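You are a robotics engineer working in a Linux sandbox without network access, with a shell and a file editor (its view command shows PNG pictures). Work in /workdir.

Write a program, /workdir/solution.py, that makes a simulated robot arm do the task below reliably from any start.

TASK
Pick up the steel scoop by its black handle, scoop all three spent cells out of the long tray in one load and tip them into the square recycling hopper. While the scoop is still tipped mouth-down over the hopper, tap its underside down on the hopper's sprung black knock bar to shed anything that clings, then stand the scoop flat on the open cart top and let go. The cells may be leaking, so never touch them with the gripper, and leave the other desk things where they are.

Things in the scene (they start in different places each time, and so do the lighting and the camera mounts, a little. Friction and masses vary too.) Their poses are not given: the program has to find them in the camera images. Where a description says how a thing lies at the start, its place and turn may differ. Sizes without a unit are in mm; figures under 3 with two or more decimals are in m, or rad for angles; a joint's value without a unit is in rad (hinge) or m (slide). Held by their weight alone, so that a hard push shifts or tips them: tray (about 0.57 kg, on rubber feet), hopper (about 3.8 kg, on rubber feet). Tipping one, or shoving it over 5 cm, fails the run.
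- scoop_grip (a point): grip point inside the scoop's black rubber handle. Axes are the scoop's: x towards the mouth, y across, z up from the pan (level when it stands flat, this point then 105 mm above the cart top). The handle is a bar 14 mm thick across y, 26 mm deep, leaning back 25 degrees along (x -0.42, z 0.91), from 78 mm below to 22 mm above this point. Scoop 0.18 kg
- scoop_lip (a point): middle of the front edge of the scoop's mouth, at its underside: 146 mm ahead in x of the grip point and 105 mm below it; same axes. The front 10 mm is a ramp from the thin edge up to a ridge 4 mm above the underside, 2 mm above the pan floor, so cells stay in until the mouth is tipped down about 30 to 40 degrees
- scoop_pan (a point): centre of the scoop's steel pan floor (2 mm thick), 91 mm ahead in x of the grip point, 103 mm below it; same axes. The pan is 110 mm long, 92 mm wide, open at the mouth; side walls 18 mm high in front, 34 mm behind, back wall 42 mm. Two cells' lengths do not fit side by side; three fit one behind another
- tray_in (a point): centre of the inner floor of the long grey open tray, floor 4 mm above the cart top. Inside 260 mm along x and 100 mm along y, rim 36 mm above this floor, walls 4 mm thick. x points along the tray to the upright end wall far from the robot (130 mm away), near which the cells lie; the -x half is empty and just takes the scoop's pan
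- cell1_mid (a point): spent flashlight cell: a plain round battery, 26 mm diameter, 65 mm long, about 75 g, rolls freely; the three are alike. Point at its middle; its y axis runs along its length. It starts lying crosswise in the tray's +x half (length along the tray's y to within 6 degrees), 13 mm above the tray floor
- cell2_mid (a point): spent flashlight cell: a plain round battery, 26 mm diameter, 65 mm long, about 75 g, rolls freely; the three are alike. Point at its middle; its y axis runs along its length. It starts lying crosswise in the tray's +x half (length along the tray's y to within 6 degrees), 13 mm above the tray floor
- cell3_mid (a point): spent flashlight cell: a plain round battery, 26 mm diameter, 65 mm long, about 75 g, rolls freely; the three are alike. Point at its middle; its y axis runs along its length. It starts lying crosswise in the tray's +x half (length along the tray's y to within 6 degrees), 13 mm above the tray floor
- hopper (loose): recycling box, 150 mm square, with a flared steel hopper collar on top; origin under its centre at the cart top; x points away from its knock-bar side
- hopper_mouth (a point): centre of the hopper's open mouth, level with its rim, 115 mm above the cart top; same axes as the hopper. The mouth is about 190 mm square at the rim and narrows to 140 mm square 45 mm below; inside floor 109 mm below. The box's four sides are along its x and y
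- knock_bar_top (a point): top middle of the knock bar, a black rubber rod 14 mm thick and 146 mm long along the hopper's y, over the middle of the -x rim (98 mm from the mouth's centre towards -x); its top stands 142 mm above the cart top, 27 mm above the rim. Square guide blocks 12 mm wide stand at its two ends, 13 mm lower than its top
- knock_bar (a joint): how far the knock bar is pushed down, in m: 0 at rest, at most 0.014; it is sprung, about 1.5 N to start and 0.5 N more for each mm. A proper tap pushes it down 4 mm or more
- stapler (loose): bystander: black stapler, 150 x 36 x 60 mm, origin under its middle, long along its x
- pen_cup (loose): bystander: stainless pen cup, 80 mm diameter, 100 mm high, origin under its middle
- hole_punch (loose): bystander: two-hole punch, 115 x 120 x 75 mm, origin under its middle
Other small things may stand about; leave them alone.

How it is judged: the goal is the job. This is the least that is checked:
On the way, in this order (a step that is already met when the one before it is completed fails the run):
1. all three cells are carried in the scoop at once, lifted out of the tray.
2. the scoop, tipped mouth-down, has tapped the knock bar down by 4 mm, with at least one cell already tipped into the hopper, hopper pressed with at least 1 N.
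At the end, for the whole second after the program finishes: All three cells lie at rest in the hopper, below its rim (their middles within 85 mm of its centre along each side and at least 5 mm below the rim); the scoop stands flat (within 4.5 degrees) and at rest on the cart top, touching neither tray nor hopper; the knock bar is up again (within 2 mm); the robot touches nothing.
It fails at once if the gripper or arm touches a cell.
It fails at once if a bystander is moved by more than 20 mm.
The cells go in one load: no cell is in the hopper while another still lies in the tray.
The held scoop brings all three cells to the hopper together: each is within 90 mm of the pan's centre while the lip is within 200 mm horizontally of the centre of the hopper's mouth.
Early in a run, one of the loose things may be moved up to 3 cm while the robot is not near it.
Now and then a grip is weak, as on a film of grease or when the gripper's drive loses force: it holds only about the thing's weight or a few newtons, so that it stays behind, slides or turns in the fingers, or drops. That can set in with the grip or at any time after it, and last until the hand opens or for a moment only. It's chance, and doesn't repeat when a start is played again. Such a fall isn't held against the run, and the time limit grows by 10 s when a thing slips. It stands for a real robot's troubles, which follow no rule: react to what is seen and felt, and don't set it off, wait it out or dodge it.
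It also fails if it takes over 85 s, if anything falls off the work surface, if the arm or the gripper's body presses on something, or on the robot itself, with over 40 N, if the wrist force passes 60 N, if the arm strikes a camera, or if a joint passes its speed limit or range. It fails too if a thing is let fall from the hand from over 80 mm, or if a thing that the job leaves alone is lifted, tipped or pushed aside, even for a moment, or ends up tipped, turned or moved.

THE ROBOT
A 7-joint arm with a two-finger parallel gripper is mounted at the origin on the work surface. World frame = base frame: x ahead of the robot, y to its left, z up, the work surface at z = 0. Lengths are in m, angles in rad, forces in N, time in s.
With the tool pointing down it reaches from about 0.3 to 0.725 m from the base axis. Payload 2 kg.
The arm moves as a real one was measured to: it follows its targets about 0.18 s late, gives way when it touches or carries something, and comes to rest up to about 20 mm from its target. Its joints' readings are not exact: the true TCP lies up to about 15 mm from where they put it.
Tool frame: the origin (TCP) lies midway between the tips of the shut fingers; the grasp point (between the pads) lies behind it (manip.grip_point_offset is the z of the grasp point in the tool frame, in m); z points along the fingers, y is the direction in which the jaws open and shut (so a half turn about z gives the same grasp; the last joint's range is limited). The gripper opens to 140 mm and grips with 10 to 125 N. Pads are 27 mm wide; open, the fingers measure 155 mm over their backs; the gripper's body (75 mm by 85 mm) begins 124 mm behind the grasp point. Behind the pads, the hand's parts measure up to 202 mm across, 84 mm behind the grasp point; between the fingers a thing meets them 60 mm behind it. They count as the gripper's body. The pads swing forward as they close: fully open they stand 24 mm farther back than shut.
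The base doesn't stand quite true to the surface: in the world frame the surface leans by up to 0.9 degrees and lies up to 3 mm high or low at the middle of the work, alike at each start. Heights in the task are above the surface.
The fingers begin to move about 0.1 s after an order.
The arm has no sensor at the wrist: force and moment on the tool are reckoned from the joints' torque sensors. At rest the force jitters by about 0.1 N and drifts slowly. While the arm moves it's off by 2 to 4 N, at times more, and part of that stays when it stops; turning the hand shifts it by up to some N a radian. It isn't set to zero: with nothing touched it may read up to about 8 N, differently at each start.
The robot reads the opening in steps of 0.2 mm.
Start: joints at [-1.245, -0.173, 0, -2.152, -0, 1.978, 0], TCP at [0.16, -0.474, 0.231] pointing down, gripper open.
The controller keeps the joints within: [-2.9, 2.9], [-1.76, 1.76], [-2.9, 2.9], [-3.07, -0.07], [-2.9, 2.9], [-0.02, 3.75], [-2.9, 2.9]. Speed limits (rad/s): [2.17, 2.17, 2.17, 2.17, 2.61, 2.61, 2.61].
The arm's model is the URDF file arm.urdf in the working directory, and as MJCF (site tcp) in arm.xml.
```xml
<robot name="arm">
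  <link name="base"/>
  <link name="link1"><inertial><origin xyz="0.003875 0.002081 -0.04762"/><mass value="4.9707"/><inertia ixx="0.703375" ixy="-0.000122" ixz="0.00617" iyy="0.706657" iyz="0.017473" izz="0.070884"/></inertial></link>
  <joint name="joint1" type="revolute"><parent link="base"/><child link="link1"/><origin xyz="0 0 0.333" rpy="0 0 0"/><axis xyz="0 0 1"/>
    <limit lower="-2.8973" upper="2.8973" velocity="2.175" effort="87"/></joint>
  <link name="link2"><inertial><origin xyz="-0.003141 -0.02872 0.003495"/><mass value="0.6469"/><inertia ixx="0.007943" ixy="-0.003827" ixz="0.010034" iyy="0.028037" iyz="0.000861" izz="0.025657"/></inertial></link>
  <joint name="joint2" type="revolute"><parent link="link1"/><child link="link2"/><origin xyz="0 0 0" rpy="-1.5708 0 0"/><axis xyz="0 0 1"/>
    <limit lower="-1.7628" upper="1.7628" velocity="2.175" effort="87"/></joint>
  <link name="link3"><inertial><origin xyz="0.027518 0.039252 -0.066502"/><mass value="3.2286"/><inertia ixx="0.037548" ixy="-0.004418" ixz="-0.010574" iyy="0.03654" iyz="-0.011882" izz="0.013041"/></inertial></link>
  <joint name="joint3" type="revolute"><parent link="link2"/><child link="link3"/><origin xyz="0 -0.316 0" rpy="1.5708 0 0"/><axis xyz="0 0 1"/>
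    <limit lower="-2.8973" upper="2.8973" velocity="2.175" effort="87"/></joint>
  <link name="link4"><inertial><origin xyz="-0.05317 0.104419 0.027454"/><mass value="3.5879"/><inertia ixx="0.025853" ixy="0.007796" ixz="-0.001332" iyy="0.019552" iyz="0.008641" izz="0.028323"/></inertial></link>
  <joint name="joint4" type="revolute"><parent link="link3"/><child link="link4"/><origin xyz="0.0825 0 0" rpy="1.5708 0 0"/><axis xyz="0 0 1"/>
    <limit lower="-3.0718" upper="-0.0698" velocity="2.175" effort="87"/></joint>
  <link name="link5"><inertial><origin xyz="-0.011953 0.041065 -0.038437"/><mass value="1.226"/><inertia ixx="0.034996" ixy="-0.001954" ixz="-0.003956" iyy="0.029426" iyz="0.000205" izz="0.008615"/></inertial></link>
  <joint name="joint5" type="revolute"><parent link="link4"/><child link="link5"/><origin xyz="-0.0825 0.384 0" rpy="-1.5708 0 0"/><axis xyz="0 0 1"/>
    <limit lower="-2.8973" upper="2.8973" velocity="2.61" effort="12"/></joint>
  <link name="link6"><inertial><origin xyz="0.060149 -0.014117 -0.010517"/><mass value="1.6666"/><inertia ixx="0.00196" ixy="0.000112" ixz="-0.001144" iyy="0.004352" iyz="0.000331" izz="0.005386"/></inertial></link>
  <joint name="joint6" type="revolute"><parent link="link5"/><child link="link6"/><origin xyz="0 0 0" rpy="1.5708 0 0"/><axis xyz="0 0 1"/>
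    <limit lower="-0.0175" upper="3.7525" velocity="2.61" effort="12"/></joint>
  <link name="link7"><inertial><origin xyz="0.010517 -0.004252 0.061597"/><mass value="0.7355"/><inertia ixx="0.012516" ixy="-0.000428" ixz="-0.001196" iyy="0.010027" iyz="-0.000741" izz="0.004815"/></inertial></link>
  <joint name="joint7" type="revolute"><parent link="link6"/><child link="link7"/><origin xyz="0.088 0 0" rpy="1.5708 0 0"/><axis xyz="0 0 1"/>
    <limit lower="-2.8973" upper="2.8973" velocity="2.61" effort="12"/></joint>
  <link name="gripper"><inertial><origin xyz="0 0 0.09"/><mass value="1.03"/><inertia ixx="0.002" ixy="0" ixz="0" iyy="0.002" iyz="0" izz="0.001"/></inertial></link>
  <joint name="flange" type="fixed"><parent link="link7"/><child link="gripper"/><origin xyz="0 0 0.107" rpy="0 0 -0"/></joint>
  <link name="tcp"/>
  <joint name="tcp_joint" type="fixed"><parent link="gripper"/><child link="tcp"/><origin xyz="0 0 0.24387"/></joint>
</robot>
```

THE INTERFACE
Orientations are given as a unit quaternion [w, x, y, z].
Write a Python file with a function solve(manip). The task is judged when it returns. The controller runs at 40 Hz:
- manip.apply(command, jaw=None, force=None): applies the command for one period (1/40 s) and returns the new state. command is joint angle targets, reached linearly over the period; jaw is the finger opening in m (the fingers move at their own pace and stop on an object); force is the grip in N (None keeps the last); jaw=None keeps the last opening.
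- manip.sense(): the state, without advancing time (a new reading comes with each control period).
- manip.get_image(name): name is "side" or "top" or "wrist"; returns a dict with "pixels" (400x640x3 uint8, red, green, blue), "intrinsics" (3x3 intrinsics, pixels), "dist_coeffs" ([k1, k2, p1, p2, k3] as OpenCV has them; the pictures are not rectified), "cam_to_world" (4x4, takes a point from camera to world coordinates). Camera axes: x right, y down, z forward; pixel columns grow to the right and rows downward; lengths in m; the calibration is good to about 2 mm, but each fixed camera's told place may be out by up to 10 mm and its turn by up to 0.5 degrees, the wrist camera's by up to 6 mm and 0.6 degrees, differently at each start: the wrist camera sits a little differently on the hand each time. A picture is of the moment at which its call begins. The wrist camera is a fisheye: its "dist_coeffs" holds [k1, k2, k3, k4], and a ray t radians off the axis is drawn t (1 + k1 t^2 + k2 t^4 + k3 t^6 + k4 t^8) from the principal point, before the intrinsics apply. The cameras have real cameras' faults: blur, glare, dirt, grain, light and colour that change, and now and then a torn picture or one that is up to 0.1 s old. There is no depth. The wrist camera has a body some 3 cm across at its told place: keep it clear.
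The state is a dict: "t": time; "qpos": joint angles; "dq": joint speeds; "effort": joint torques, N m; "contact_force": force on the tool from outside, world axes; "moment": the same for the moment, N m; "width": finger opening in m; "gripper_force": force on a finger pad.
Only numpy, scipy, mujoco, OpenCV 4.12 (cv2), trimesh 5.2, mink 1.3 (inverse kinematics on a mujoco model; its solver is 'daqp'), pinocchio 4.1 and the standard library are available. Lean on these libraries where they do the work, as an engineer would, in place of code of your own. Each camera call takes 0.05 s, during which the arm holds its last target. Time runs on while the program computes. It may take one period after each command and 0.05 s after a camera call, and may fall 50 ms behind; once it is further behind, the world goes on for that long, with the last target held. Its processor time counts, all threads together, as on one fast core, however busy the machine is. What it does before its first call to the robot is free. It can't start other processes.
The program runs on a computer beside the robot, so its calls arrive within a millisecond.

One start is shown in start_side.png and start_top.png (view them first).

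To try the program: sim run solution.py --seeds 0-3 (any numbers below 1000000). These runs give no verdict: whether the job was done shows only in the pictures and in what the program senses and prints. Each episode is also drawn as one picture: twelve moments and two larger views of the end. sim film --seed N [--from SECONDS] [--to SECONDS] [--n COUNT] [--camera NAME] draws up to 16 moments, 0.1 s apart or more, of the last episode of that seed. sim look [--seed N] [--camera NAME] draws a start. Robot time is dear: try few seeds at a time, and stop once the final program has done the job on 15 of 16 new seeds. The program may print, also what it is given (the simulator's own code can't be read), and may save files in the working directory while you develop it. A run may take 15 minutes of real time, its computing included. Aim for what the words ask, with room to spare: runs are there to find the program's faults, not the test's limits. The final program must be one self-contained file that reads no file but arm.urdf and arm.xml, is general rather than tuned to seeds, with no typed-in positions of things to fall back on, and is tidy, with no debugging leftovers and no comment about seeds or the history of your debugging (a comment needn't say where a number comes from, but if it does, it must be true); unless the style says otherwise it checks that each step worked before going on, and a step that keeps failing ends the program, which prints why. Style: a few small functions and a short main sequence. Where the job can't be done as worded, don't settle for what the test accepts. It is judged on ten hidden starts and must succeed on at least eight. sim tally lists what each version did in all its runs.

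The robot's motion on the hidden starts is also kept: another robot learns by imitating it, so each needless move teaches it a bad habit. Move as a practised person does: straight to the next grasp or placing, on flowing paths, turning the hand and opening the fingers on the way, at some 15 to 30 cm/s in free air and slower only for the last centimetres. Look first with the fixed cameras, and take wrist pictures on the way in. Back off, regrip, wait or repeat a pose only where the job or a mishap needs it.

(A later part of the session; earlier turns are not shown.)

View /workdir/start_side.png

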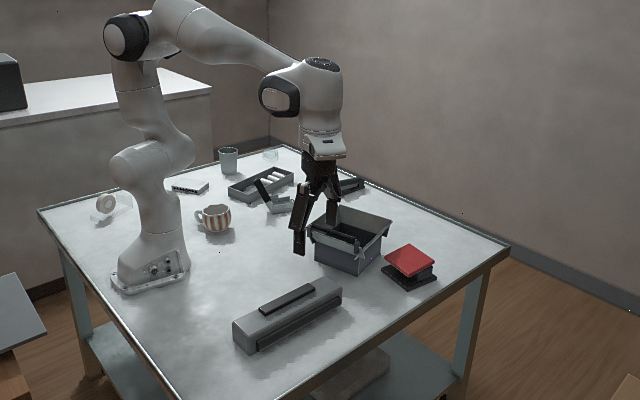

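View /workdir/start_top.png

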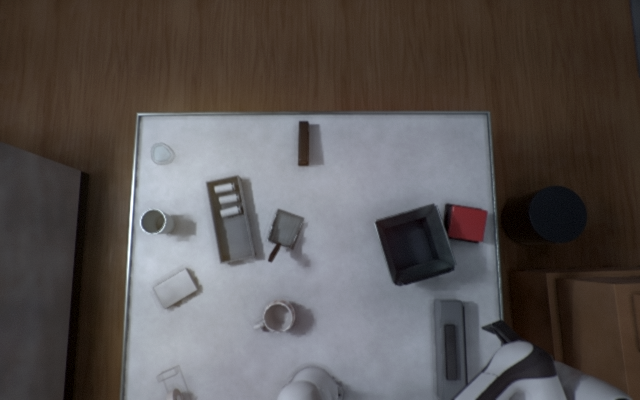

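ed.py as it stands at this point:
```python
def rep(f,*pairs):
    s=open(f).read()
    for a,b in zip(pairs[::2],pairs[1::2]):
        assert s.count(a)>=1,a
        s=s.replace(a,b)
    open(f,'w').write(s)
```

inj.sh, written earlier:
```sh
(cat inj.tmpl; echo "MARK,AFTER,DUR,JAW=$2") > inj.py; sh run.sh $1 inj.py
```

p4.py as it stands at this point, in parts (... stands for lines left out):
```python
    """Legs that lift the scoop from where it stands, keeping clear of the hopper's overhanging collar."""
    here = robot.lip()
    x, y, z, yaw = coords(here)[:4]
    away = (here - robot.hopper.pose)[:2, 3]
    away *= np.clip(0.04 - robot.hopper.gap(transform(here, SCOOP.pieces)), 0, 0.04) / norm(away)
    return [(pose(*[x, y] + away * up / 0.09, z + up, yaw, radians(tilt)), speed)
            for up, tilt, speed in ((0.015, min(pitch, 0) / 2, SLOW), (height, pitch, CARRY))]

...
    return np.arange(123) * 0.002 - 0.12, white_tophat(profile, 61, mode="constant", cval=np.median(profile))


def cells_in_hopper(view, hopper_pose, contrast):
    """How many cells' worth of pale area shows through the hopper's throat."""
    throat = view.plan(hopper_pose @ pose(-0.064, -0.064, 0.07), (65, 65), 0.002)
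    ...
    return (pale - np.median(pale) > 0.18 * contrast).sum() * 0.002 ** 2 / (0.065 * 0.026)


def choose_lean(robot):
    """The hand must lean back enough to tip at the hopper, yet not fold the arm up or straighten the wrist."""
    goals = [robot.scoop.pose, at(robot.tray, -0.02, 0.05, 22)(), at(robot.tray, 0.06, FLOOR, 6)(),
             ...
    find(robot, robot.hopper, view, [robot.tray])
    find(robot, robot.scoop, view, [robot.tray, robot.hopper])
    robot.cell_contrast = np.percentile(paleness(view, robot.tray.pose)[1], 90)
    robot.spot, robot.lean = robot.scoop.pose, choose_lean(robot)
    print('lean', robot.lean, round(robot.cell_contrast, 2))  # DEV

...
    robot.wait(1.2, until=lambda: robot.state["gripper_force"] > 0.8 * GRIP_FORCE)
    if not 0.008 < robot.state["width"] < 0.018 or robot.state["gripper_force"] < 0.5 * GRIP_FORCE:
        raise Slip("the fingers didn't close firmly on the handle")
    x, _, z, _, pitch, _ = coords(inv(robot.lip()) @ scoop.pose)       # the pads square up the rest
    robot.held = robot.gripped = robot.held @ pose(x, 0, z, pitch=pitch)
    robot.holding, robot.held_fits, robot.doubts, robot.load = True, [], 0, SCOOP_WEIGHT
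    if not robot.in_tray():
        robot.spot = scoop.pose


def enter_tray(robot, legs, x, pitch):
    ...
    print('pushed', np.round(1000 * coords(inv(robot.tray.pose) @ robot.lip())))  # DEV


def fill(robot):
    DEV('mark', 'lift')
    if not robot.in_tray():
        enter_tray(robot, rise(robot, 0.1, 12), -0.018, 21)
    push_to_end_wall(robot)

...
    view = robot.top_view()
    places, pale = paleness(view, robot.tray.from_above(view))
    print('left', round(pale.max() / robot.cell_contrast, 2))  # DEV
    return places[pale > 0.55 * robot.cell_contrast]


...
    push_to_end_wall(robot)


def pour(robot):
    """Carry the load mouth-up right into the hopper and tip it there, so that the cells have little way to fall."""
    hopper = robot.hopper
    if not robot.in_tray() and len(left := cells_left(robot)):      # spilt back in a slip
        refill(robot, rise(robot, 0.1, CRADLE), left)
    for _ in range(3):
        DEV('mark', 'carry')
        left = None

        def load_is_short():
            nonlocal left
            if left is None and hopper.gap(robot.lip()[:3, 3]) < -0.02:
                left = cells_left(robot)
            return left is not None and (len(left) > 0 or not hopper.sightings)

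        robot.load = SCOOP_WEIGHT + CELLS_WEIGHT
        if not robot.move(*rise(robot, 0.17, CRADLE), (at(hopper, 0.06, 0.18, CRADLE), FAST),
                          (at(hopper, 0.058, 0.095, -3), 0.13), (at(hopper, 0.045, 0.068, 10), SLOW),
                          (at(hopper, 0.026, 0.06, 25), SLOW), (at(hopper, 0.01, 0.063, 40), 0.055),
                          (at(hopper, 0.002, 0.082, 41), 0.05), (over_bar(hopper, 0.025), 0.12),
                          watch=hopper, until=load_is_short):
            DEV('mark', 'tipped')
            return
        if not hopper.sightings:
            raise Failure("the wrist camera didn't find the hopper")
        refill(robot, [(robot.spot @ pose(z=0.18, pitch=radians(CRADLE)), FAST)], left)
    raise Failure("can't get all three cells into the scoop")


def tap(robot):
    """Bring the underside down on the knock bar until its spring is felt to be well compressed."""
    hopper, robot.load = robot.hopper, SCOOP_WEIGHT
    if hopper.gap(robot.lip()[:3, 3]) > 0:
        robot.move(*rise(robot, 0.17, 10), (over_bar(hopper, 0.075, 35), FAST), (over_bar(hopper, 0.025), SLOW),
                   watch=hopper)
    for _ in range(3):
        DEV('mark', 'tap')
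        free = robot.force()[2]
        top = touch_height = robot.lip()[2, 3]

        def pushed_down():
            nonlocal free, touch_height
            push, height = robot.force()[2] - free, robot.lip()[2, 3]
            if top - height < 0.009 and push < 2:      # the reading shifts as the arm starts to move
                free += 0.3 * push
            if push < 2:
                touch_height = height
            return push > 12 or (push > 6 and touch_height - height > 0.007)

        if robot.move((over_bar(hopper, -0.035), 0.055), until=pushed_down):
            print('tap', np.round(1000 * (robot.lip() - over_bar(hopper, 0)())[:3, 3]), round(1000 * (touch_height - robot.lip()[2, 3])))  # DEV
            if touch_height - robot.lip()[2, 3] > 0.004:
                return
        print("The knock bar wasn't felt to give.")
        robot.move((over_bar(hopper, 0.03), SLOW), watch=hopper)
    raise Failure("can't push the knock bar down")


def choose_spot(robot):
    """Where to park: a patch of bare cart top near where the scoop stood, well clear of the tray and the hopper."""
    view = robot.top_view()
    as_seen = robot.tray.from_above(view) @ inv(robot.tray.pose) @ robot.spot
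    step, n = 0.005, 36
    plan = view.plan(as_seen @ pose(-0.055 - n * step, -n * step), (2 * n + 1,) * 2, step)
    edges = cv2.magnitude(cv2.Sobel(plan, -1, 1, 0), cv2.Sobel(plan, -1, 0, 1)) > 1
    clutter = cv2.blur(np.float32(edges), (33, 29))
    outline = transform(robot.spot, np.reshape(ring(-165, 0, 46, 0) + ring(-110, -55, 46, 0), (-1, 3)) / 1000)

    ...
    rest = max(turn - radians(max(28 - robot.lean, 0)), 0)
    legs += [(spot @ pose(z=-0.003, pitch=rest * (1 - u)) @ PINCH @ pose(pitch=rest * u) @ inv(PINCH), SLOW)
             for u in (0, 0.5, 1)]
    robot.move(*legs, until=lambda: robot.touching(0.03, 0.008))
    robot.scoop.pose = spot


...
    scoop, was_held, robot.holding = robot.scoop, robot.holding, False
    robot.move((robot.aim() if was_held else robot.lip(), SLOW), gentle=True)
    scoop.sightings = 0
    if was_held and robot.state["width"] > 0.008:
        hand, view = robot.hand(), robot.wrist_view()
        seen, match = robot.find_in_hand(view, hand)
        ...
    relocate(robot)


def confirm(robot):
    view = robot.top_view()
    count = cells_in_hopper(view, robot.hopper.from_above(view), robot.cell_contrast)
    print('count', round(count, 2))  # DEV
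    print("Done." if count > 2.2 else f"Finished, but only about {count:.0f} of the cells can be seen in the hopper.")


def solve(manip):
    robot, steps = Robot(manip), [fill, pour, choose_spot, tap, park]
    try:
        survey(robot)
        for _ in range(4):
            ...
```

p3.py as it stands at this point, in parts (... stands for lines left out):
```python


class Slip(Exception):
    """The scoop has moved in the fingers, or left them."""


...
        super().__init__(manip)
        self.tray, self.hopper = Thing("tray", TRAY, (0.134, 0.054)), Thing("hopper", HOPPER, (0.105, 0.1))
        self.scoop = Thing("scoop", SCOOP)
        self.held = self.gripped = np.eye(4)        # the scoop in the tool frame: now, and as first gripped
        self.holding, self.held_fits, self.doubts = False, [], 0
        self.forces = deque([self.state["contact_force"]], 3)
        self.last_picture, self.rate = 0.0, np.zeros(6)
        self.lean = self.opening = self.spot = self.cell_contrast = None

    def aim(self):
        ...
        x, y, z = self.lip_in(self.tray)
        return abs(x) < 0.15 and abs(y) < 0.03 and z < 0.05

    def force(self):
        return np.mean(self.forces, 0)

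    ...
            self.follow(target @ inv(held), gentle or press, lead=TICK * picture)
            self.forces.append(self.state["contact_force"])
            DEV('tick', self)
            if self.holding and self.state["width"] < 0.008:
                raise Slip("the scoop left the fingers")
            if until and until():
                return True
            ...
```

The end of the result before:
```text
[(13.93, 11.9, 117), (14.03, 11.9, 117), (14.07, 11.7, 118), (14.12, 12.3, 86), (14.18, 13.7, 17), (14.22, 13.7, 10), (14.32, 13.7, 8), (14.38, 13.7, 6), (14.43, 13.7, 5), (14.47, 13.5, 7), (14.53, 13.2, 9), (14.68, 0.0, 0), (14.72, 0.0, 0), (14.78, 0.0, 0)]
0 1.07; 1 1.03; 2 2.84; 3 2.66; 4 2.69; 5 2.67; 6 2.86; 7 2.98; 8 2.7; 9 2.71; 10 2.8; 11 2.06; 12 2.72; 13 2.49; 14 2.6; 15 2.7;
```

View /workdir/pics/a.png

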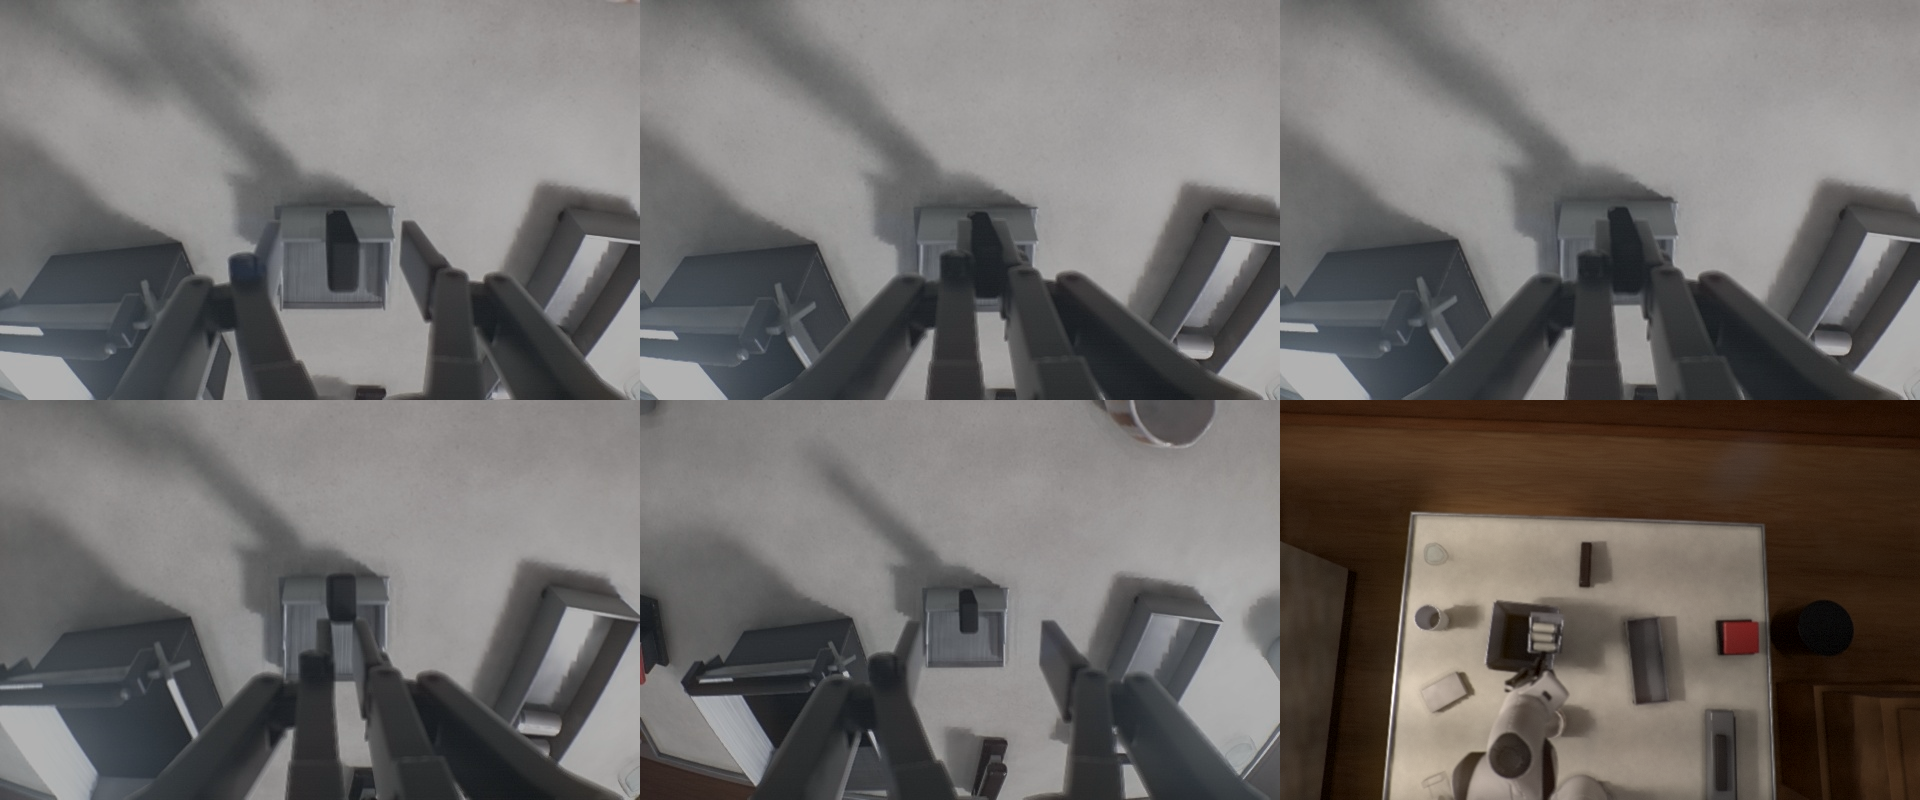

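```bash
cd /workdir; python3 - <<'E'
from ed import rep
def between(f,a,b,new):
    s=open(f).read();i=s.index(a);j=s.index(b,i);open(f,'w').write(s[:i]+new+s[j:])
between('p4.py','def cells_in_hopper','def choose_lean','''def throat_picture(view, hopper_pose):
    return cv2.GaussianBlur(view.plan(hopper_pose @ pose(-0.066, -0.066, 0.07), (67, 67), 0.002), (0, 0), 1.5)


''')
between('p4.py','def confirm','def solve','''def confirm(robot):
    """Count the cells in the hopper by the area that has turned pale since the start."""
    view = robot.top_view()
    change = throat_picture(view, robot.hopper.from_above(view)) - robot.empty_hopper
    change -= np.median(change)
    count = (change > max(0.06, 0.3 * np.percentile(change, 98))).sum() * 0.002 ** 2 / (0.06 * 0.025)
    print(f"{'Done' if count > 2.4 else 'Finished, but not confirmed'}: {count:.1f} cells' worth shows in the hopper.")


''')
between('p4.py','def pour','def choose_spot','''def pour(robot):
    """Carry the load mouth-up right into the hopper and tip it there, so that the cells have little way to fall."""
    hopper = robot.hopper
    if not robot.in_tray() and len(left := cells_left(robot)):      # spilt back in a slip
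        refill(robot, rise(robot, 0.1, CRADLE), left)

    def not_ready():
        nonlocal left
        if left is None and hopper.gap(robot.lip()[:3, 3]) < -0.02:
            left = cells_left(robot)
        return left is not None and (len(left) > 0 or not hopper.sightings)

    for _ in range(3):
        DEV('mark', 'carry')
        left, robot.load = None, SCOOP_WEIGHT + CELLS_WEIGHT
        legs = rise(robot, 0.17, CRADLE) if robot.lip()[2, 3] < 0.1 else []
        if not robot.move(*legs, (at(hopper, 0.06, 0.18, CRADLE), FAST),
                          (at(hopper, 0.058, 0.095, -3), 0.13), (at(hopper, 0.045, 0.068, 10), SLOW),
                          (at(hopper, 0.026, 0.06, 25), SLOW), (at(hopper, 0.01, 0.063, 40), 0.055),
                          (at(hopper, 0.002, 0.082, 41), 0.05), (over_bar(hopper, 0.025), 0.12),
                          watch=hopper, until=not_ready):
            DEV('mark', 'tipped')
            return
        if len(left):
            refill(robot, [(robot.spot @ pose(z=0.18, pitch=radians(CRADLE)), FAST)], left)
        else:
            print("The wrist camera hasn't found the hopper: looking again.")
            robot.move((at(hopper, 0.09, 0.23, CRADLE), SLOW), watch=hopper)
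    raise Failure("can't get all three cells into the scoop" if len(left) else "can't see the hopper from the wrist")


def press_bar(robot):
    """Come down on the knock bar until its spring is well compressed.  Returns how far it was felt to give."""
    free = robot.force()[2]
    top = touch_height = robot.lip()[2, 3]

    def pushed_down():
        nonlocal free, touch_height
        push, height = robot.force()[2] - free, robot.lip()[2, 3]
        if push < 2:
            touch_height = height
            if top - height < 0.009:      # the reading shifts as the arm starts to move
                free += 0.3 * push
        return push > 12 or (push > 6 and touch_height - height > 0.007)

    felt = robot.move((over_bar(robot.hopper, -0.035), 0.055), until=pushed_down)
    return touch_height - robot.lip()[2, 3] if felt else 0.0


def tap(robot):
    hopper, robot.load = robot.hopper, SCOOP_WEIGHT
    if hopper.gap(robot.lip()[:3, 3]) > 0:      # after a new grip
        robot.move(*rise(robot, 0.17, 10), (over_bar(hopper, 0.075, 35), FAST), (over_bar(hopper, 0.025), SLOW),
                   watch=hopper)
    for _ in range(3):
        DEV('mark', 'tap')
        depth = press_bar(robot)
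        if depth > 0.004:
            print(f"Tapped the knock bar down by about {1000 * depth:.0f} mm.")
            return
        print("The knock bar wasn't felt to give.")
        robot.move((over_bar(hopper, 0.035), SLOW), watch=hopper)
    raise Failure("can't push the knock bar down")


''')
between('p4.py','    away = (here','    return [(pose','''    away = here[:2, 1] * -np.sign((inv(here) @ robot.hopper.pose)[1, 3])
    away *= np.clip(0.035 - robot.hopper.gap(transform(here, SCOOP.pieces)), 0, 0.04)
''')
rep('p4.py','    robot.spot, robot.lean','    robot.empty_hopper = throat_picture(view, robot.hopper.pose)\n    robot.spot, robot.lean','0.55 * robot.cell_contrast','0.65 * robot.cell_contrast',
'''    if not robot.in_tray():
        robot.spot = scoop.pose
''','','''    x, _, z, _, pitch, _ = coords(inv(robot.lip()) @ scoop''','''    if robot.gripped is None:
        robot.spot = scoop.pose
    x, _, z, _, pitch, _ = coords(inv(robot.lip()) @ scoop''',
'''until=lambda: robot.touching(0.03, 0.008))
    robot.scoop.pose = spot''','''until=lambda: robot.touching(0.03, 0.008) or robot.empty_handed())
    if not robot.empty_handed():
        robot.scoop.pose = spot''','if was_held and robot.state["width"] > 0.008:','if was_held and not robot.empty_handed():','def fill(robot):\n','def fill(robot):\n')
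rep('p3.py','self.held = self.gripped = np.eye(4)        #','self.held, self.gripped = np.eye(4), None   #','''self.lean = self.opening = self.spot = self.cell_contrast = None''','''self.lean = self.opening = None             # of the hand, for the grasp
        self.spot = None                            # a free place to stand the scoop
        self.cell_contrast = self.empty_hopper = None''',
'''self.state["width"] < 0.008:
                raise Slip("the scoop left the fingers")''','''(self.empty_handed() or self.state["gripper_force"] < 0.25 * GRIP_FORCE):
                raise Slip("the fingers lost their hold")''','''    def force(self)''','''    def empty_handed(self):
        return self.state["width"] < 0.008

    def force(self)''','"""The scoop has moved in the fingers, or left them."""','"""The scoop must be gripped afresh."""')
E
cat > build.sh <<'E'
cat p0.py p1.py p2.py p3.py p4.py | grep -v "DEV" > solution.py
E
sh build.sh; wc solution.py; awk 'length>120' solution.py; sed -n '/moving and watching/,$p' solution.py; sh inj.sh 13 "'park',.9,99,.01395"; sh inj.sh 10 "'tap',-1.3,99,.0139"; python3 an.py "ends([13,10])"; sim tally | tail -3
```

View /workdir/pics/b.png

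```text
  876  5222 41966 solution.py
            picture = (near or self.holding) and now - self.last_picture > (0.1 if self.doubts else 0.3 if near else 0.5)
# ---------------------------------------------------------------- moving and watching

FAST, CARRY, SLOW, TOUCH = 0.28, 0.22, 0.09, 0.035      # m/s
TURN, JOINT_SPEED = radians(40), 1.15                   # rad/s
RAMP = 0.55                                             # s to get up to speed, or to round a corner
SURE = 0.5                                              # least match that counts as a sighting


def finger_mask(opening):
    """Where the fingers are in the wrist picture."""
    left = np.array([(115, 400), (255, 275), (288, 272), (292, 248), (308, 248), (310, 216), (342, 216), (342, 400)])
    right = np.array([(595, 400), (448, 273), (398, 266), (388, 246), (364, 216), (328, 216), (328, 270), (345, 400)])
    return [left - (900 * opening - 10, 0), right + (900 * opening - 10, 0)]


class Failure(Exception):
    """The job can't go on."""


class Slip(Exception):
    """The scoop must be gripped afresh."""


class Thing:
    """A thing on the cart, found from above and then followed with the wrist camera."""

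    def __init__(self, name, shape, half_size=(0, 0)):
        self.name, self.shape, self.half_size = name, shape, half_size
        self.pose, self.sightings = None, 0

    def gap(self, points):
        """Horizontal distance of the nearest of the points from the thing's outline."""
        return (abs(transform(inv(self.pose), points)[..., :2]) - self.half_size).max(-1).min()

    def from_above(self, view):
        """The pose as the top camera sees it, which differs by the cameras' and the joints' errors."""
        return fit(view, self.shape, pose(*coords(self.pose)[:4] * [1, 1, 0, 1]),
                   spread((18, 18, 1), (1.5, 0.1, 0.1)))[0]

    def track(self, view):
        """Update the pose from a wrist picture, searching widely if the thing isn't where it was."""
        before = coords(self.pose)
        level = pose(*before[:4])
        seen, match = fit(view, self.shape, level, spread((5, 5, 4), (1.2, 0.6, 0.6)))
        if self.sightings < 2 or match < 0.6:
            far, far_match = fit(view, self.shape, level, spread((22, 22, 5), (2.5, 0.6, 0.6)), tries=len(TRIALS))
            if far_match > match + 0.03 * self.sightings:
                seen, match = far, far_match
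        if match > SURE:
            agrees = self.sightings and norm(coords(seen)[:2] - before[:2]) < 0.012
            self.pose = pose(*before + (coords(seen) - before) * (0.65 if agrees else 1))
            self.sightings = min(self.sightings + 1, 3) if agrees else 1


def progress(t, duration):
    """Share of a leg covered at time t, at even speed between smooth ramps."""
    def travel(t):
        u = np.clip(t / RAMP, 0, 1)
        return RAMP * (u ** 3 - u ** 4 / 2) + np.maximum(t - RAMP, 0)
    return (travel(t) - travel(t - duration)) / duration


class Robot(Arm):
    """The arm with what it knows.  Goals are poses of the scoop, or of where it would be if it were held."""

    def __init__(self, manip):
        super().__init__(manip)
        self.tray, self.hopper = Thing("tray", TRAY, (0.134, 0.054)), Thing("hopper", HOPPER, (0.105, 0.1))
        self.scoop = Thing("scoop", SCOOP)
        self.held, self.gripped = np.eye(4), None   # the scoop in the tool frame: now, and as first gripped
        self.holding, self.held_fits, self.doubts = False, [], 0
        self.forces = deque([self.state["contact_force"]], 3)
        self.last_picture, self.rate = 0.0, np.zeros(6)
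        self.lean = self.opening = None             # of the hand, for the grasp
        self.spot = None                            # a free place to stand the scoop
        self.cell_contrast = self.empty_hopper = None

    def aim(self):
        return self.fk(self.q) @ self.held

    def lip(self):
        return self.hand() @ self.held

    def lag(self):
        """How far something keeps the lip from where it should be."""
        return (self.lip() - self.fk(self.due()[0]) @ self.held)[:3, 3]

    def touching(self, below, lag=0.003):
        """Whether the lip, lower than `below`, is held up by something."""
        return self.lip()[2, 3] < below and self.lag()[2] > lag

    def lip_in(self, thing):
        return (inv(thing.pose) @ self.lip())[:3, 3]

    def in_tray(self):
        x, y, z = self.lip_in(self.tray)
        return abs(x) < 0.15 and abs(y) < 0.03 and z < 0.05

    def empty_handed(self):
        return self.state["width"] < 0.008

    def force(self):
        return np.mean(self.forces, 0)

    def top_view(self):
        return View(self.manip.get_image("top"))

    def wrist_view(self):
        return View(self.manip.get_image("wrist"), finger_mask(self.state["width"]))

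    def look(self, thing=None):
        """A wrist picture: follow a thing, and check the scoop in the hand."""
        hand = self.hand()
        view = self.wrist_view()
        if self.holding:
            self.check_hold(view, hand)
            view.screen = SCOOP, hand @ self.held
        if thing:
            thing.track(view)

    def check_hold(self, view, hand):
        """Measure how the scoop sits in the hand.  The first pictures also take up the camera mount's error."""
        fresh = len(self.held_fits) < 3
        sigma = spread((2.5, 3, 2.5), (0.5, 0.8, 0.5)) if fresh else spread((0.8, 1, 1.5), (0.3, 2.5, 0.3))
        seen, match = fit(view, SCOOP, hand @ self.gripped, sigma, PINCH)
        if match < SURE:
            turned, turned_match = self.find_in_hand(view, hand)
            if turned_match > match + 0.12:
                seen, match = turned, turned_match
        shift = coords(inv(hand @ self.gripped @ PINCH) @ seen @ PINCH)
        if match > 0.35 and abs(shift[4]) < radians(8) and norm(shift[:3]) < 0.012:
            self.held_fits.append(inv(hand) @ seen)
            recent = [coords(inv(self.gripped) @ T) for T in self.held_fits[-3:]]
            self.held, self.doubts = self.gripped @ pose(*np.median(recent, 0)), 0
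            x, y, _, yaw = coords(hand @ self.held)[:4]
            self.scoop.pose = pose(x, y, self.scoop.pose[2, 3], yaw)       # where to look, should it drop
            if len(self.held_fits) == 3:
                self.gripped = self.held
        else:
            self.doubts += 1
            if self.doubts > (1 if match > 0.35 else 3):
                self.held = inv(hand) @ seen
                raise Slip("the scoop moved in the fingers")

    def find_in_hand(self, view, hand):
        """Look for a scoop that has swung or slid between the pads."""
        guesses = [hand @ self.gripped @ PINCH @ pose(pitch=radians(a)) @ pose(z=-0.012) @ inv(PINCH)
                   for a in (-10, 5, 20, 35, 50)]
        return max((fit(view, SCOOP, g, spread((4, 0.5, 10), (0.3, 4, 0.3)), PINCH) for g in guesses),
                   key=lambda result: result[1])

    def timing(self, points, speeds):
        """Durations of legs: as long as the lip's travel, the hand's, its turn or the busiest joint needs."""
        q, durations = self.q, []
        for a, b, speed in zip(points, points[1:], speeds):
            hands = [pose(*p) @ inv(self.held) for p in np.linspace(a, b, 4)]
            need = [norm((b - a)[:3]) / speed, norm((hands[-1] - hands[0])[:3, 3]) / speed, norm((b - a)[3:]) / TURN]
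            for hand in hands[1:]:
                q, before = self.ik(hand, q), q
                need.append(3 * abs(q - before).max() / JOINT_SPEED)
            durations.append(max(*need, TICK))
        return np.array(durations)

    def move(self, *legs, watch=None, until=None, gentle=False, press=False):
        """Flow through legs of (goal, speed).  A goal may be a function, so that it follows what is seen.

        `watch` is a thing to take wrist pictures of, `press` keeps the lip lightly on what is under it.
        Returns whether `until` stopped the move.
        """
        held, start = self.held, coords(self.aim())

        def goals():
            return np.array([start] + [coords((g() if callable(g) else g) @ inv(self.held) @ held) for g, _ in legs])

        eased = points = goals()
        durations = self.timing(points, [speed for _, speed in legs])
        begins = np.cumsum(durations) - durations
        t, pace, give, x, coast = 0.0, 1.0, 0.0, start, self.rate * (norm(self.rate[:3]) > SLOW)
        while t < durations.sum() + 0.9 * RAMP:
            now = self.manip.sense()["t"]
            dt = np.clip(now + TICK - self.history[-1][0], TICK, 3 * TICK)
            pace = min(1.0, pace * np.clip(1.3 / (abs(self.speed).max() + 1e-6), 0.93, 1.03))
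            t += dt * max(pace, 0.3)
            eased = eased + (goals() - eased) * dt / (0.1 + dt)
            points = points + (eased - points) * dt / (0.1 + dt)
            if press:
                give += dt * np.clip(4 * (self.lag()[2] - 0.002), -0.01, 0.02)
            before, x = x, start + progress(t - begins, durations) @ np.diff(points, axis=0)
            x += coast * t * np.exp(-t / 0.1)       # speed left over from a move that was cut short
            self.rate = (x - before) / dt
            target = pose(z=give) @ pose(*x)
            near = watch is not None and norm((target - watch.pose)[:2, 3]) < 0.3
            picture = (near or self.holding) and now - self.last_picture > (0.1 if self.doubts else 0.3 if near else 0.5)
            self.follow(target @ inv(held), gentle or press, lead=TICK * picture)
            self.forces.append(self.state["contact_force"])
            if self.holding and (self.empty_handed() or self.state["gripper_force"] < 0.25 * GRIP_FORCE):
                raise Slip("the fingers lost their hold")
            if until and until():
                return True
            if picture:
                self.last_picture = now
                self.look(watch if near else None)
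        return False

    def wait(self, seconds, until):
        """Hold still until something happens."""
        target, end = self.fk(self.q), self.state["t"] + seconds
        while self.state["t"] < end and not until():
            self.follow(target, gentle=True)


# ---------------------------------------------------------------- the job

FLOOR, END_WALL = 0.004, 0.13       # of the tray
CRADLE, TIP = -6, 42                # degrees of pitch; three cells push each other out of a barely tipped pan
SCOOP_WEIGHT, CELLS_WEIGHT = 1.8, 2.2


def grasp(lean):
    """The tool in the scoop's frame, the hand leaning back by `lean` degrees."""
    return PINCH @ pose(pitch=radians(25 - lean), roll=np.pi) @ pose(z=0.0188)


def at(thing, x, z, pitch):
    """Goal with the lip at x and z in a thing's frame, pitched by so many degrees."""
    return lambda: thing.pose @ pose(x, 0, z, pitch=radians(pitch))


def over_bar(hopper, z, pitch=TIP):
    """Goal with the middle of the pan's underside z above the knock bar."""
    return lambda: at(hopper, -0.098, 0.135 + z, pitch)() @ pose(0.068, 0, 0.007)


def backed_off(T, distance):
    """Goal for the open hand, drawn back along the handle of a scoop at T."""
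    return T @ pose(*HANDLE[:3, 2] * distance)


def rise(robot, height, pitch):
    """Legs that lift the scoop from where it stands, keeping clear of the hopper's overhanging collar."""
    here = robot.lip()
    x, y, z, yaw = coords(here)[:4]
    away = here[:2, 1] * -np.sign((inv(here) @ robot.hopper.pose)[1, 3])
    away *= np.clip(0.035 - robot.hopper.gap(transform(here, SCOOP.pieces)), 0, 0.04)
    return [(pose(*[x, y] + away * up / 0.09, z + up, yaw, radians(tilt)), speed)
            for up, tilt, speed in ((0.015, min(pitch, 0) / 2, SLOW), (height, pitch, CARRY))]


def find(robot, thing, view, avoid=()):
    for _ in range(4):
        thing.pose, match = search(view, thing.shape, avoid)
        thing.sightings = 0
        if match > 0.45:
            return
        view = robot.top_view()
    raise Failure(f"can't see the {thing.name} standing on the cart")


def paleness(view, tray_pose):
    """Places along the tray, and by how much something of a cell's width stands out from the floor there."""
    plan = view.plan(tray_pose @ pose(-0.12, -0.036, 0.022), (123, 37), 0.002)
    profile = grey_opening(plan, (6, 8)).max(0)
    return np.arange(123) * 0.002 - 0.12, white_tophat(profile, 61, mode="constant", cval=np.median(profile))


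def throat_picture(view, hopper_pose):
    return cv2.GaussianBlur(view.plan(hopper_pose @ pose(-0.066, -0.066, 0.07), (67, 67), 0.002), (0, 0), 1.5)


def choose_lean(robot):
    """The hand must lean back enough to tip at the hopper, yet not fold the arm up or straighten the wrist."""
    goals = [robot.scoop.pose, at(robot.tray, -0.02, 0.05, 22)(), at(robot.tray, 0.06, FLOOR, 6)(),
             at(robot.tray, END_WALL, 0.02, -3)(), at(robot.hopper, 0.01, 0.063, 40)()]

    def strain(lean):
        total = ((lean - 18) / 30) ** 2
        for goal in goals:
            q = robot.ik(goal @ grasp(lean), ELBOW_UP, 10)
            miss = norm((robot.fk(q) - goal @ grasp(lean))[:3, 3])
            excess = [miss / 0.003, (-2.8 - q[3]) / 0.2, (q[3] + 1.2) / 0.5, (q[5] - 2.9) / 0.3]
            total += (np.maximum(excess, 0) ** 2).sum()
        return total
    return min(range(10, 41, 2), key=strain)


def survey(robot):
    view = robot.top_view()
    find(robot, robot.tray, view)
    find(robot, robot.hopper, view, [robot.tray])
    find(robot, robot.scoop, view, [robot.tray, robot.hopper])
    robot.cell_contrast = np.percentile(paleness(view, robot.tray.pose)[1], 90)
    robot.empty_hopper = throat_picture(view, robot.hopper.pose)
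    robot.spot, robot.lean = robot.scoop.pose, choose_lean(robot)


def pick_up(robot):
    scoop = robot.scoop
    robot.held = inv(grasp(robot.lean))
    robot.jaw = robot.opening = np.clip(2 * robot.hopper.gap((scoop.pose @ HANDLE)[:3, 3]) - 0.06, 0.036, 0.066)
    here, above = coords(robot.aim()), coords(backed_off(scoop.pose, 0.15))
    legs = [(lambda: backed_off(scoop.pose, 0.07), 0.11), (lambda: scoop.pose, SLOW)]
    if norm(here[:2] - above[:2]) > 0.1:
        via = (here + above) / 2
        via[:2] *= 0.47 * (norm(here[:2]) + norm(above[:2])) / norm(via[:2])      # round the base, not across it
        legs = [(pose(*via), FAST), (lambda: backed_off(scoop.pose, 0.15), FAST)] + legs
    if robot.move(*legs, watch=scoop, until=lambda: robot.touching(0.1, 0.007)):
        raise Slip("the fingers met something on the way to the handle")
    if not scoop.sightings:
        raise Slip("the wrist camera didn't find the scoop")
    robot.jaw = 0.0
    robot.wait(1.2, until=lambda: robot.state["gripper_force"] > 0.8 * GRIP_FORCE)
    if not 0.008 < robot.state["width"] < 0.018 or robot.state["gripper_force"] < 0.5 * GRIP_FORCE:
        raise Slip("the fingers didn't close firmly on the handle")
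    if robot.gripped is None:
        robot.spot = scoop.pose
    x, _, z, _, pitch, _ = coords(inv(robot.lip()) @ scoop.pose)       # the pads square up the rest
    robot.held = robot.gripped = robot.held @ pose(x, 0, z, pitch=pitch)
    robot.holding, robot.held_fits, robot.doubts, robot.load = True, [], 0, SCOOP_WEIGHT


def enter_tray(robot, legs, x, pitch):
    """Fly the legs, then lower the lip onto the tray's floor at x."""
    tray = robot.tray
    for _ in range(3):
        landed = robot.move(*legs, (at(tray, x, 0.095, pitch), FAST), (at(tray, x, 0.013, pitch), 0.07),
                            (at(tray, x, -0.02, pitch), TOUCH),
                            watch=tray, until=lambda: robot.in_tray() and robot.touching(0.06))
        if landed and tray.sightings and robot.lip_in(tray)[2] < 0.02:
            return
        print("The lip didn't land on the tray's floor.")
        legs, tray.sightings = [], 0
    raise Failure("can't get the scoop into the tray")


def push_to_end_wall(robot):
    """Slide along the floor, flattening out, until the end wall has pushed the last cell over the ridge."""
    x, _, z, _, pitch, _ = coords(inv(robot.tray.pose) @ robot.lip())
    stages = [(0.045, 8, 0.11), (0.08, 4, 0.07), (END_WALL - 0.008, 3, 0.07), (END_WALL + 0.012, 1.5, 0.035)]

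    def at_wall():
        return robot.lip_in(robot.tray)[0] > END_WALL - 0.005 and robot.lag() @ robot.tray.pose[:3, 0] < -0.0022

    robot.move(*[(at(robot.tray, ahead, z - 0.002, np.clip(np.degrees(pitch), 2, tilt)), speed)
                 for ahead, tilt, speed in stages if ahead > min(x, END_WALL)],
               watch=robot.tray, until=at_wall, press=True)


def fill(robot):
    if not robot.in_tray():
        enter_tray(robot, rise(robot, 0.1, 12), -0.018, 21)
    push_to_end_wall(robot)


def cells_left(robot):
    """Places of the cells that the top camera still sees in the tray."""
    view = robot.top_view()
    places, pale = paleness(view, robot.tray.from_above(view))
    return places[pale > 0.65 * robot.cell_contrast]


def refill(robot, legs, left):
    """Go back for cells left in the tray, keeping the pan level for those it already holds."""
    print("There are cells in the tray: scooping again.")
    enter_tray(robot, legs + [(at(robot.tray, 0.07, 0.14, CRADLE), FAST)], np.clip(left.min() - 0.02, -0.01, 0.06), -1)
    push_to_end_wall(robot)


def pour(robot):
    """Carry the load mouth-up right into the hopper and tip it there, so that the cells have little way to fall."""
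    hopper = robot.hopper
    if not robot.in_tray() and len(left := cells_left(robot)):      # spilt back in a slip
        refill(robot, rise(robot, 0.1, CRADLE), left)

    def not_ready():
        nonlocal left
        if left is None and hopper.gap(robot.lip()[:3, 3]) < -0.02:
            left = cells_left(robot)
        return left is not None and (len(left) > 0 or not hopper.sightings)

    for _ in range(3):
        left, robot.load = None, SCOOP_WEIGHT + CELLS_WEIGHT
        legs = rise(robot, 0.17, CRADLE) if robot.lip()[2, 3] < 0.1 else []
        if not robot.move(*legs, (at(hopper, 0.06, 0.18, CRADLE), FAST),
                          (at(hopper, 0.058, 0.095, -3), 0.13), (at(hopper, 0.045, 0.068, 10), SLOW),
                          (at(hopper, 0.026, 0.06, 25), SLOW), (at(hopper, 0.01, 0.063, 40), 0.055),
                          (at(hopper, 0.002, 0.082, 41), 0.05), (over_bar(hopper, 0.025), 0.12),
                          watch=hopper, until=not_ready):
            return
        if len(left):
            refill(robot, [(robot.spot @ pose(z=0.18, pitch=radians(CRADLE)), FAST)], left)
        else:
            print("The wrist camera hasn't found the hopper: looking again.")
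            robot.move((at(hopper, 0.09, 0.23, CRADLE), SLOW), watch=hopper)
    raise Failure("can't get all three cells into the scoop" if len(left) else "can't see the hopper from the wrist")


def press_bar(robot):
    """Come down on the knock bar until its spring is well compressed.  Returns how far it was felt to give."""
    free = robot.force()[2]
    top = touch_height = robot.lip()[2, 3]

    def pushed_down():
        nonlocal free, touch_height
        push, height = robot.force()[2] - free, robot.lip()[2, 3]
        if push < 2:
            touch_height = height
            if top - height < 0.009:      # the reading shifts as the arm starts to move
                free += 0.3 * push
        return push > 12 or (push > 6 and touch_height - height > 0.007)

    felt = robot.move((over_bar(robot.hopper, -0.035), 0.055), until=pushed_down)
    return touch_height - robot.lip()[2, 3] if felt else 0.0


def tap(robot):
    hopper, robot.load = robot.hopper, SCOOP_WEIGHT
    if hopper.gap(robot.lip()[:3, 3]) > 0:      # after a new grip
        robot.move(*rise(robot, 0.17, 10), (over_bar(hopper, 0.075, 35), FAST), (over_bar(hopper, 0.025), SLOW),
                   watch=hopper)
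    for _ in range(3):
        depth = press_bar(robot)
        if depth > 0.004:
            print(f"Tapped the knock bar down by about {1000 * depth:.0f} mm.")
            return
        print("The knock bar wasn't felt to give.")
        robot.move((over_bar(hopper, 0.035), SLOW), watch=hopper)
    raise Failure("can't push the knock bar down")


def choose_spot(robot):
    """Where to park: a patch of bare cart top near where the scoop stood, well clear of the tray and the hopper."""
    view = robot.top_view()
    as_seen = robot.tray.from_above(view) @ inv(robot.tray.pose) @ robot.spot
    step, n = 0.005, 36
    plan = view.plan(as_seen @ pose(-0.055 - n * step, -n * step), (2 * n + 1,) * 2, step)
    edges = cv2.magnitude(cv2.Sobel(plan, -1, 1, 0), cv2.Sobel(plan, -1, 0, 1)) > 1
    clutter = cv2.blur(np.float32(edges), (33, 29))
    outline = transform(robot.spot, np.reshape(ring(-165, 0, 46, 0) + ring(-110, -55, 46, 0), (-1, 3)) / 1000)

    def cost(cell):
        points = outline + robot.spot[:3, :2] @ cell * step
        squeeze = max(0.045 - robot.hopper.gap(points), 0) + max(0.03 - robot.tray.gap(points), 0)
        return norm(cell) * step + 8 * squeeze + 2 * clutter[n + cell[1], n + cell[0]]
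    robot.spot = robot.spot @ pose(*np.multiply(min(product(range(-14, 15, 2), repeat=2), key=cost), step))


def let_go(robot):
    robot.holding, robot.jaw, robot.load, robot.doubts = False, robot.opening, 0.0, 0
    robot.move((robot.lip(), TOUCH), gentle=True, until=lambda: robot.state["width"] > 0.03)


def park(robot):
    hopper, spot = robot.hopper, robot.spot
    if hopper.gap(robot.lip()[:3, 3]) < 0:
        legs = [(over_bar(hopper, 0.07, 36), CARRY), (spot @ pose(z=0.16, pitch=0.2), FAST)]
    else:
        legs = rise(robot, 0.08, 0) + [(spot @ pose(z=0.08), FAST)]
    if not robot.move(*legs, (spot @ pose(z=0.018), CARRY), (spot @ pose(z=-0.025), TOUCH),
                      until=lambda: robot.touching(spot[2, 3] + 0.015)):
        raise Slip("the scoop wasn't felt to land")
    robot.scoop.pose, robot.scoop.sightings = robot.lip(), 0
    let_go(robot)
    robot.move((backed_off(robot.aim(), 0.1), CARRY))
    relocate(robot)
    if not is_parked(robot):
        raise Slip("the scoop doesn't stand clear")


def is_parked(robot):
    pan = transform(robot.scoop.pose, SCOOP.pieces[SCOOP.pieces[..., 2] < 0.01])
    return robot.tray.gap(pan) > 0.005 and robot.hopper.gap(pan) > 0


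def relocate(robot):
    """Find the standing scoop again: under the hand, or else from above."""
    for _ in range(3):
        if not robot.scoop.sightings:
            robot.look(robot.scoop)
    if not robot.scoop.sightings:
        robot.move((pose(z=0.07) @ robot.aim(), CARRY), (backed_off(robot.spot, 0.22), FAST))
        find(robot, robot.scoop, robot.top_view(), [robot.tray, robot.hopper])


def stand_down(robot):
    """Stand a scoop that hangs askew in the fingers on the nearest safe surface."""
    x, y, z, yaw, pitch, _ = coords(robot.aim())
    if robot.in_tray():
        spot, legs = at(robot.tray, np.clip(robot.lip_in(robot.tray)[0], -0.012, END_WALL), FLOOR, 0)(), []
    elif z < 0.025:
        spot, legs = pose(x, y, robot.spot[2, 3], yaw), []
    else:
        spot, height = robot.spot, 0.17 if robot.hopper.gap(np.array([x, y, z])) < 0.05 else max(z, 0.07)
        legs = [(pose(x, y, height, yaw, pitch), CARRY), (spot @ pose(z=height, pitch=pitch), CARRY),
                (spot @ pose(z=0.015, pitch=pitch), CARRY)]
    # The hand undoes as much of the turn as it can; the surface levers the scoop back by the rest.
    turn = coords(inv(robot.gripped) @ robot.held)[4]
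    rest = max(turn - radians(max(28 - robot.lean, 0)), 0)
    legs += [(spot @ pose(z=-0.003, pitch=rest * (1 - u)) @ PINCH @ pose(pitch=rest * u) @ inv(PINCH), SLOW)
             for u in (0, 0.5, 1)]
    robot.move(*legs, until=lambda: robot.touching(0.03, 0.008) or robot.empty_handed())
    if not robot.empty_handed():
        robot.scoop.pose = spot


def recover(robot):
    """After a slip, stand the scoop down if it is still in the fingers, let go and find it again."""
    scoop, was_held, robot.holding = robot.scoop, robot.holding, False
    robot.move((robot.aim() if was_held else robot.lip(), SLOW), gentle=True)
    scoop.sightings = 0
    if was_held and not robot.empty_handed():
        hand, view = robot.hand(), robot.wrist_view()
        seen, match = robot.find_in_hand(view, hand)
        if match > 0.4:
            robot.held = inv(hand) @ seen
        stand_down(robot)
    robot.held = inv(grasp(robot.lean))
    let_go(robot)
    clear = max(0.13 - robot.lip()[2, 3], 0)
    robot.move((backed_off(robot.aim(), clear), CARRY), (backed_off(scoop.pose, 0.14), CARRY))
    relocate(robot)


def confirm(robot):
    """Count the cells in the hopper by the area that has turned pale since the start."""
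    view = robot.top_view()
    change = throat_picture(view, robot.hopper.from_above(view)) - robot.empty_hopper
    change -= np.median(change)
    count = (change > max(0.06, 0.3 * np.percentile(change, 98))).sum() * 0.002 ** 2 / (0.06 * 0.025)
    print(f"{'Done' if count > 2.4 else 'Finished, but not confirmed'}: {count:.1f} cells' worth shows in the hopper.")


def solve(manip):
    robot, steps = Robot(manip), [fill, pour, choose_spot, tap, park]
    try:
        survey(robot)
        for _ in range(4):
            try:
                pick_up(robot)
                while steps:
                    steps[0](robot)
                    steps.pop(0)
            except Slip as slip:
                print(f"Taking a new grip: {slip}.")
                recover(robot)
            if not steps or (steps == [park] and is_parked(robot)):
                return confirm(robot)
        raise Failure("can't keep hold of the scoop")
    except Failure as failure:
        print(f"Stopped: {failure}.")
seed 13: ran (27.26 s, 0.38 s of it while the program computed)
  peaks : {'wrist_N': 9.5, 'joint_speed': 0.57}
    lean 24 0.56
    landed [-15.   1.   2.   2. 360.   3.]
    pushed [130.   1.   3.  -1.  36.   0.]
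    left 0.13
    Tapped the knock bar down by about 11 mm.
    Taking a new grip: the fingers lost their hold.
    turned 0.7759707181116174 [-0.001  0.     0.001 -0.     0.106  0.001]
    Done: 2.8 cells' worth shows in the hopper.
    marks close:5.1 lift:5.4 push:9.3 carry:11.6 tipped:17.6 tap:17.7 park:18.8 recover:19.8 open:24.3
seed 13 drawn, picture: /workdir/pics/film_46_13.png
1 run
seed 10: ran (36.99 s, 0.34 s of it while the program computed)
  peaks : {'wrist_N': 8.07, 'joint_speed': 0.63}
    lean 18 0.59
    landed [-16.  -1.   5.  -2. 362.  -2.]
    pushed [129.  -1.   5.   1.  32.  -1.]
    left 0.04
    Taking a new grip: the fingers lost their hold.
    turned 0.8482896576212237 [ 0.001 -0.    -0.001 -0.001  0.022 -0.002]
    Tapped the knock bar down by about 9 mm.
    Done: 3.0 cells' worth shows in the hopper.
    marks close:4.7 lift:5.1 push:8.5 carry:10.8 tipped:17.2 tap:17.2 recover:17.3 open:22.8 close:26.1 tap:29.9 park:30.9 open:34.3
seed 10 drawn, picture: /workdir/pics/film_47_10.png
1 run
version 14, try.py: 1 runs, on seeds 13; peak wrist force 10 N, highest fall 44 mm, largest shift of a thing to be left alone 0 mm
version 15, try.py: 1 runs, on seeds 10; peak wrist force 8 N, highest fall 28 mm, largest shift of a thing to be left alone 0 mm
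The program as it stands hasn't run.
```

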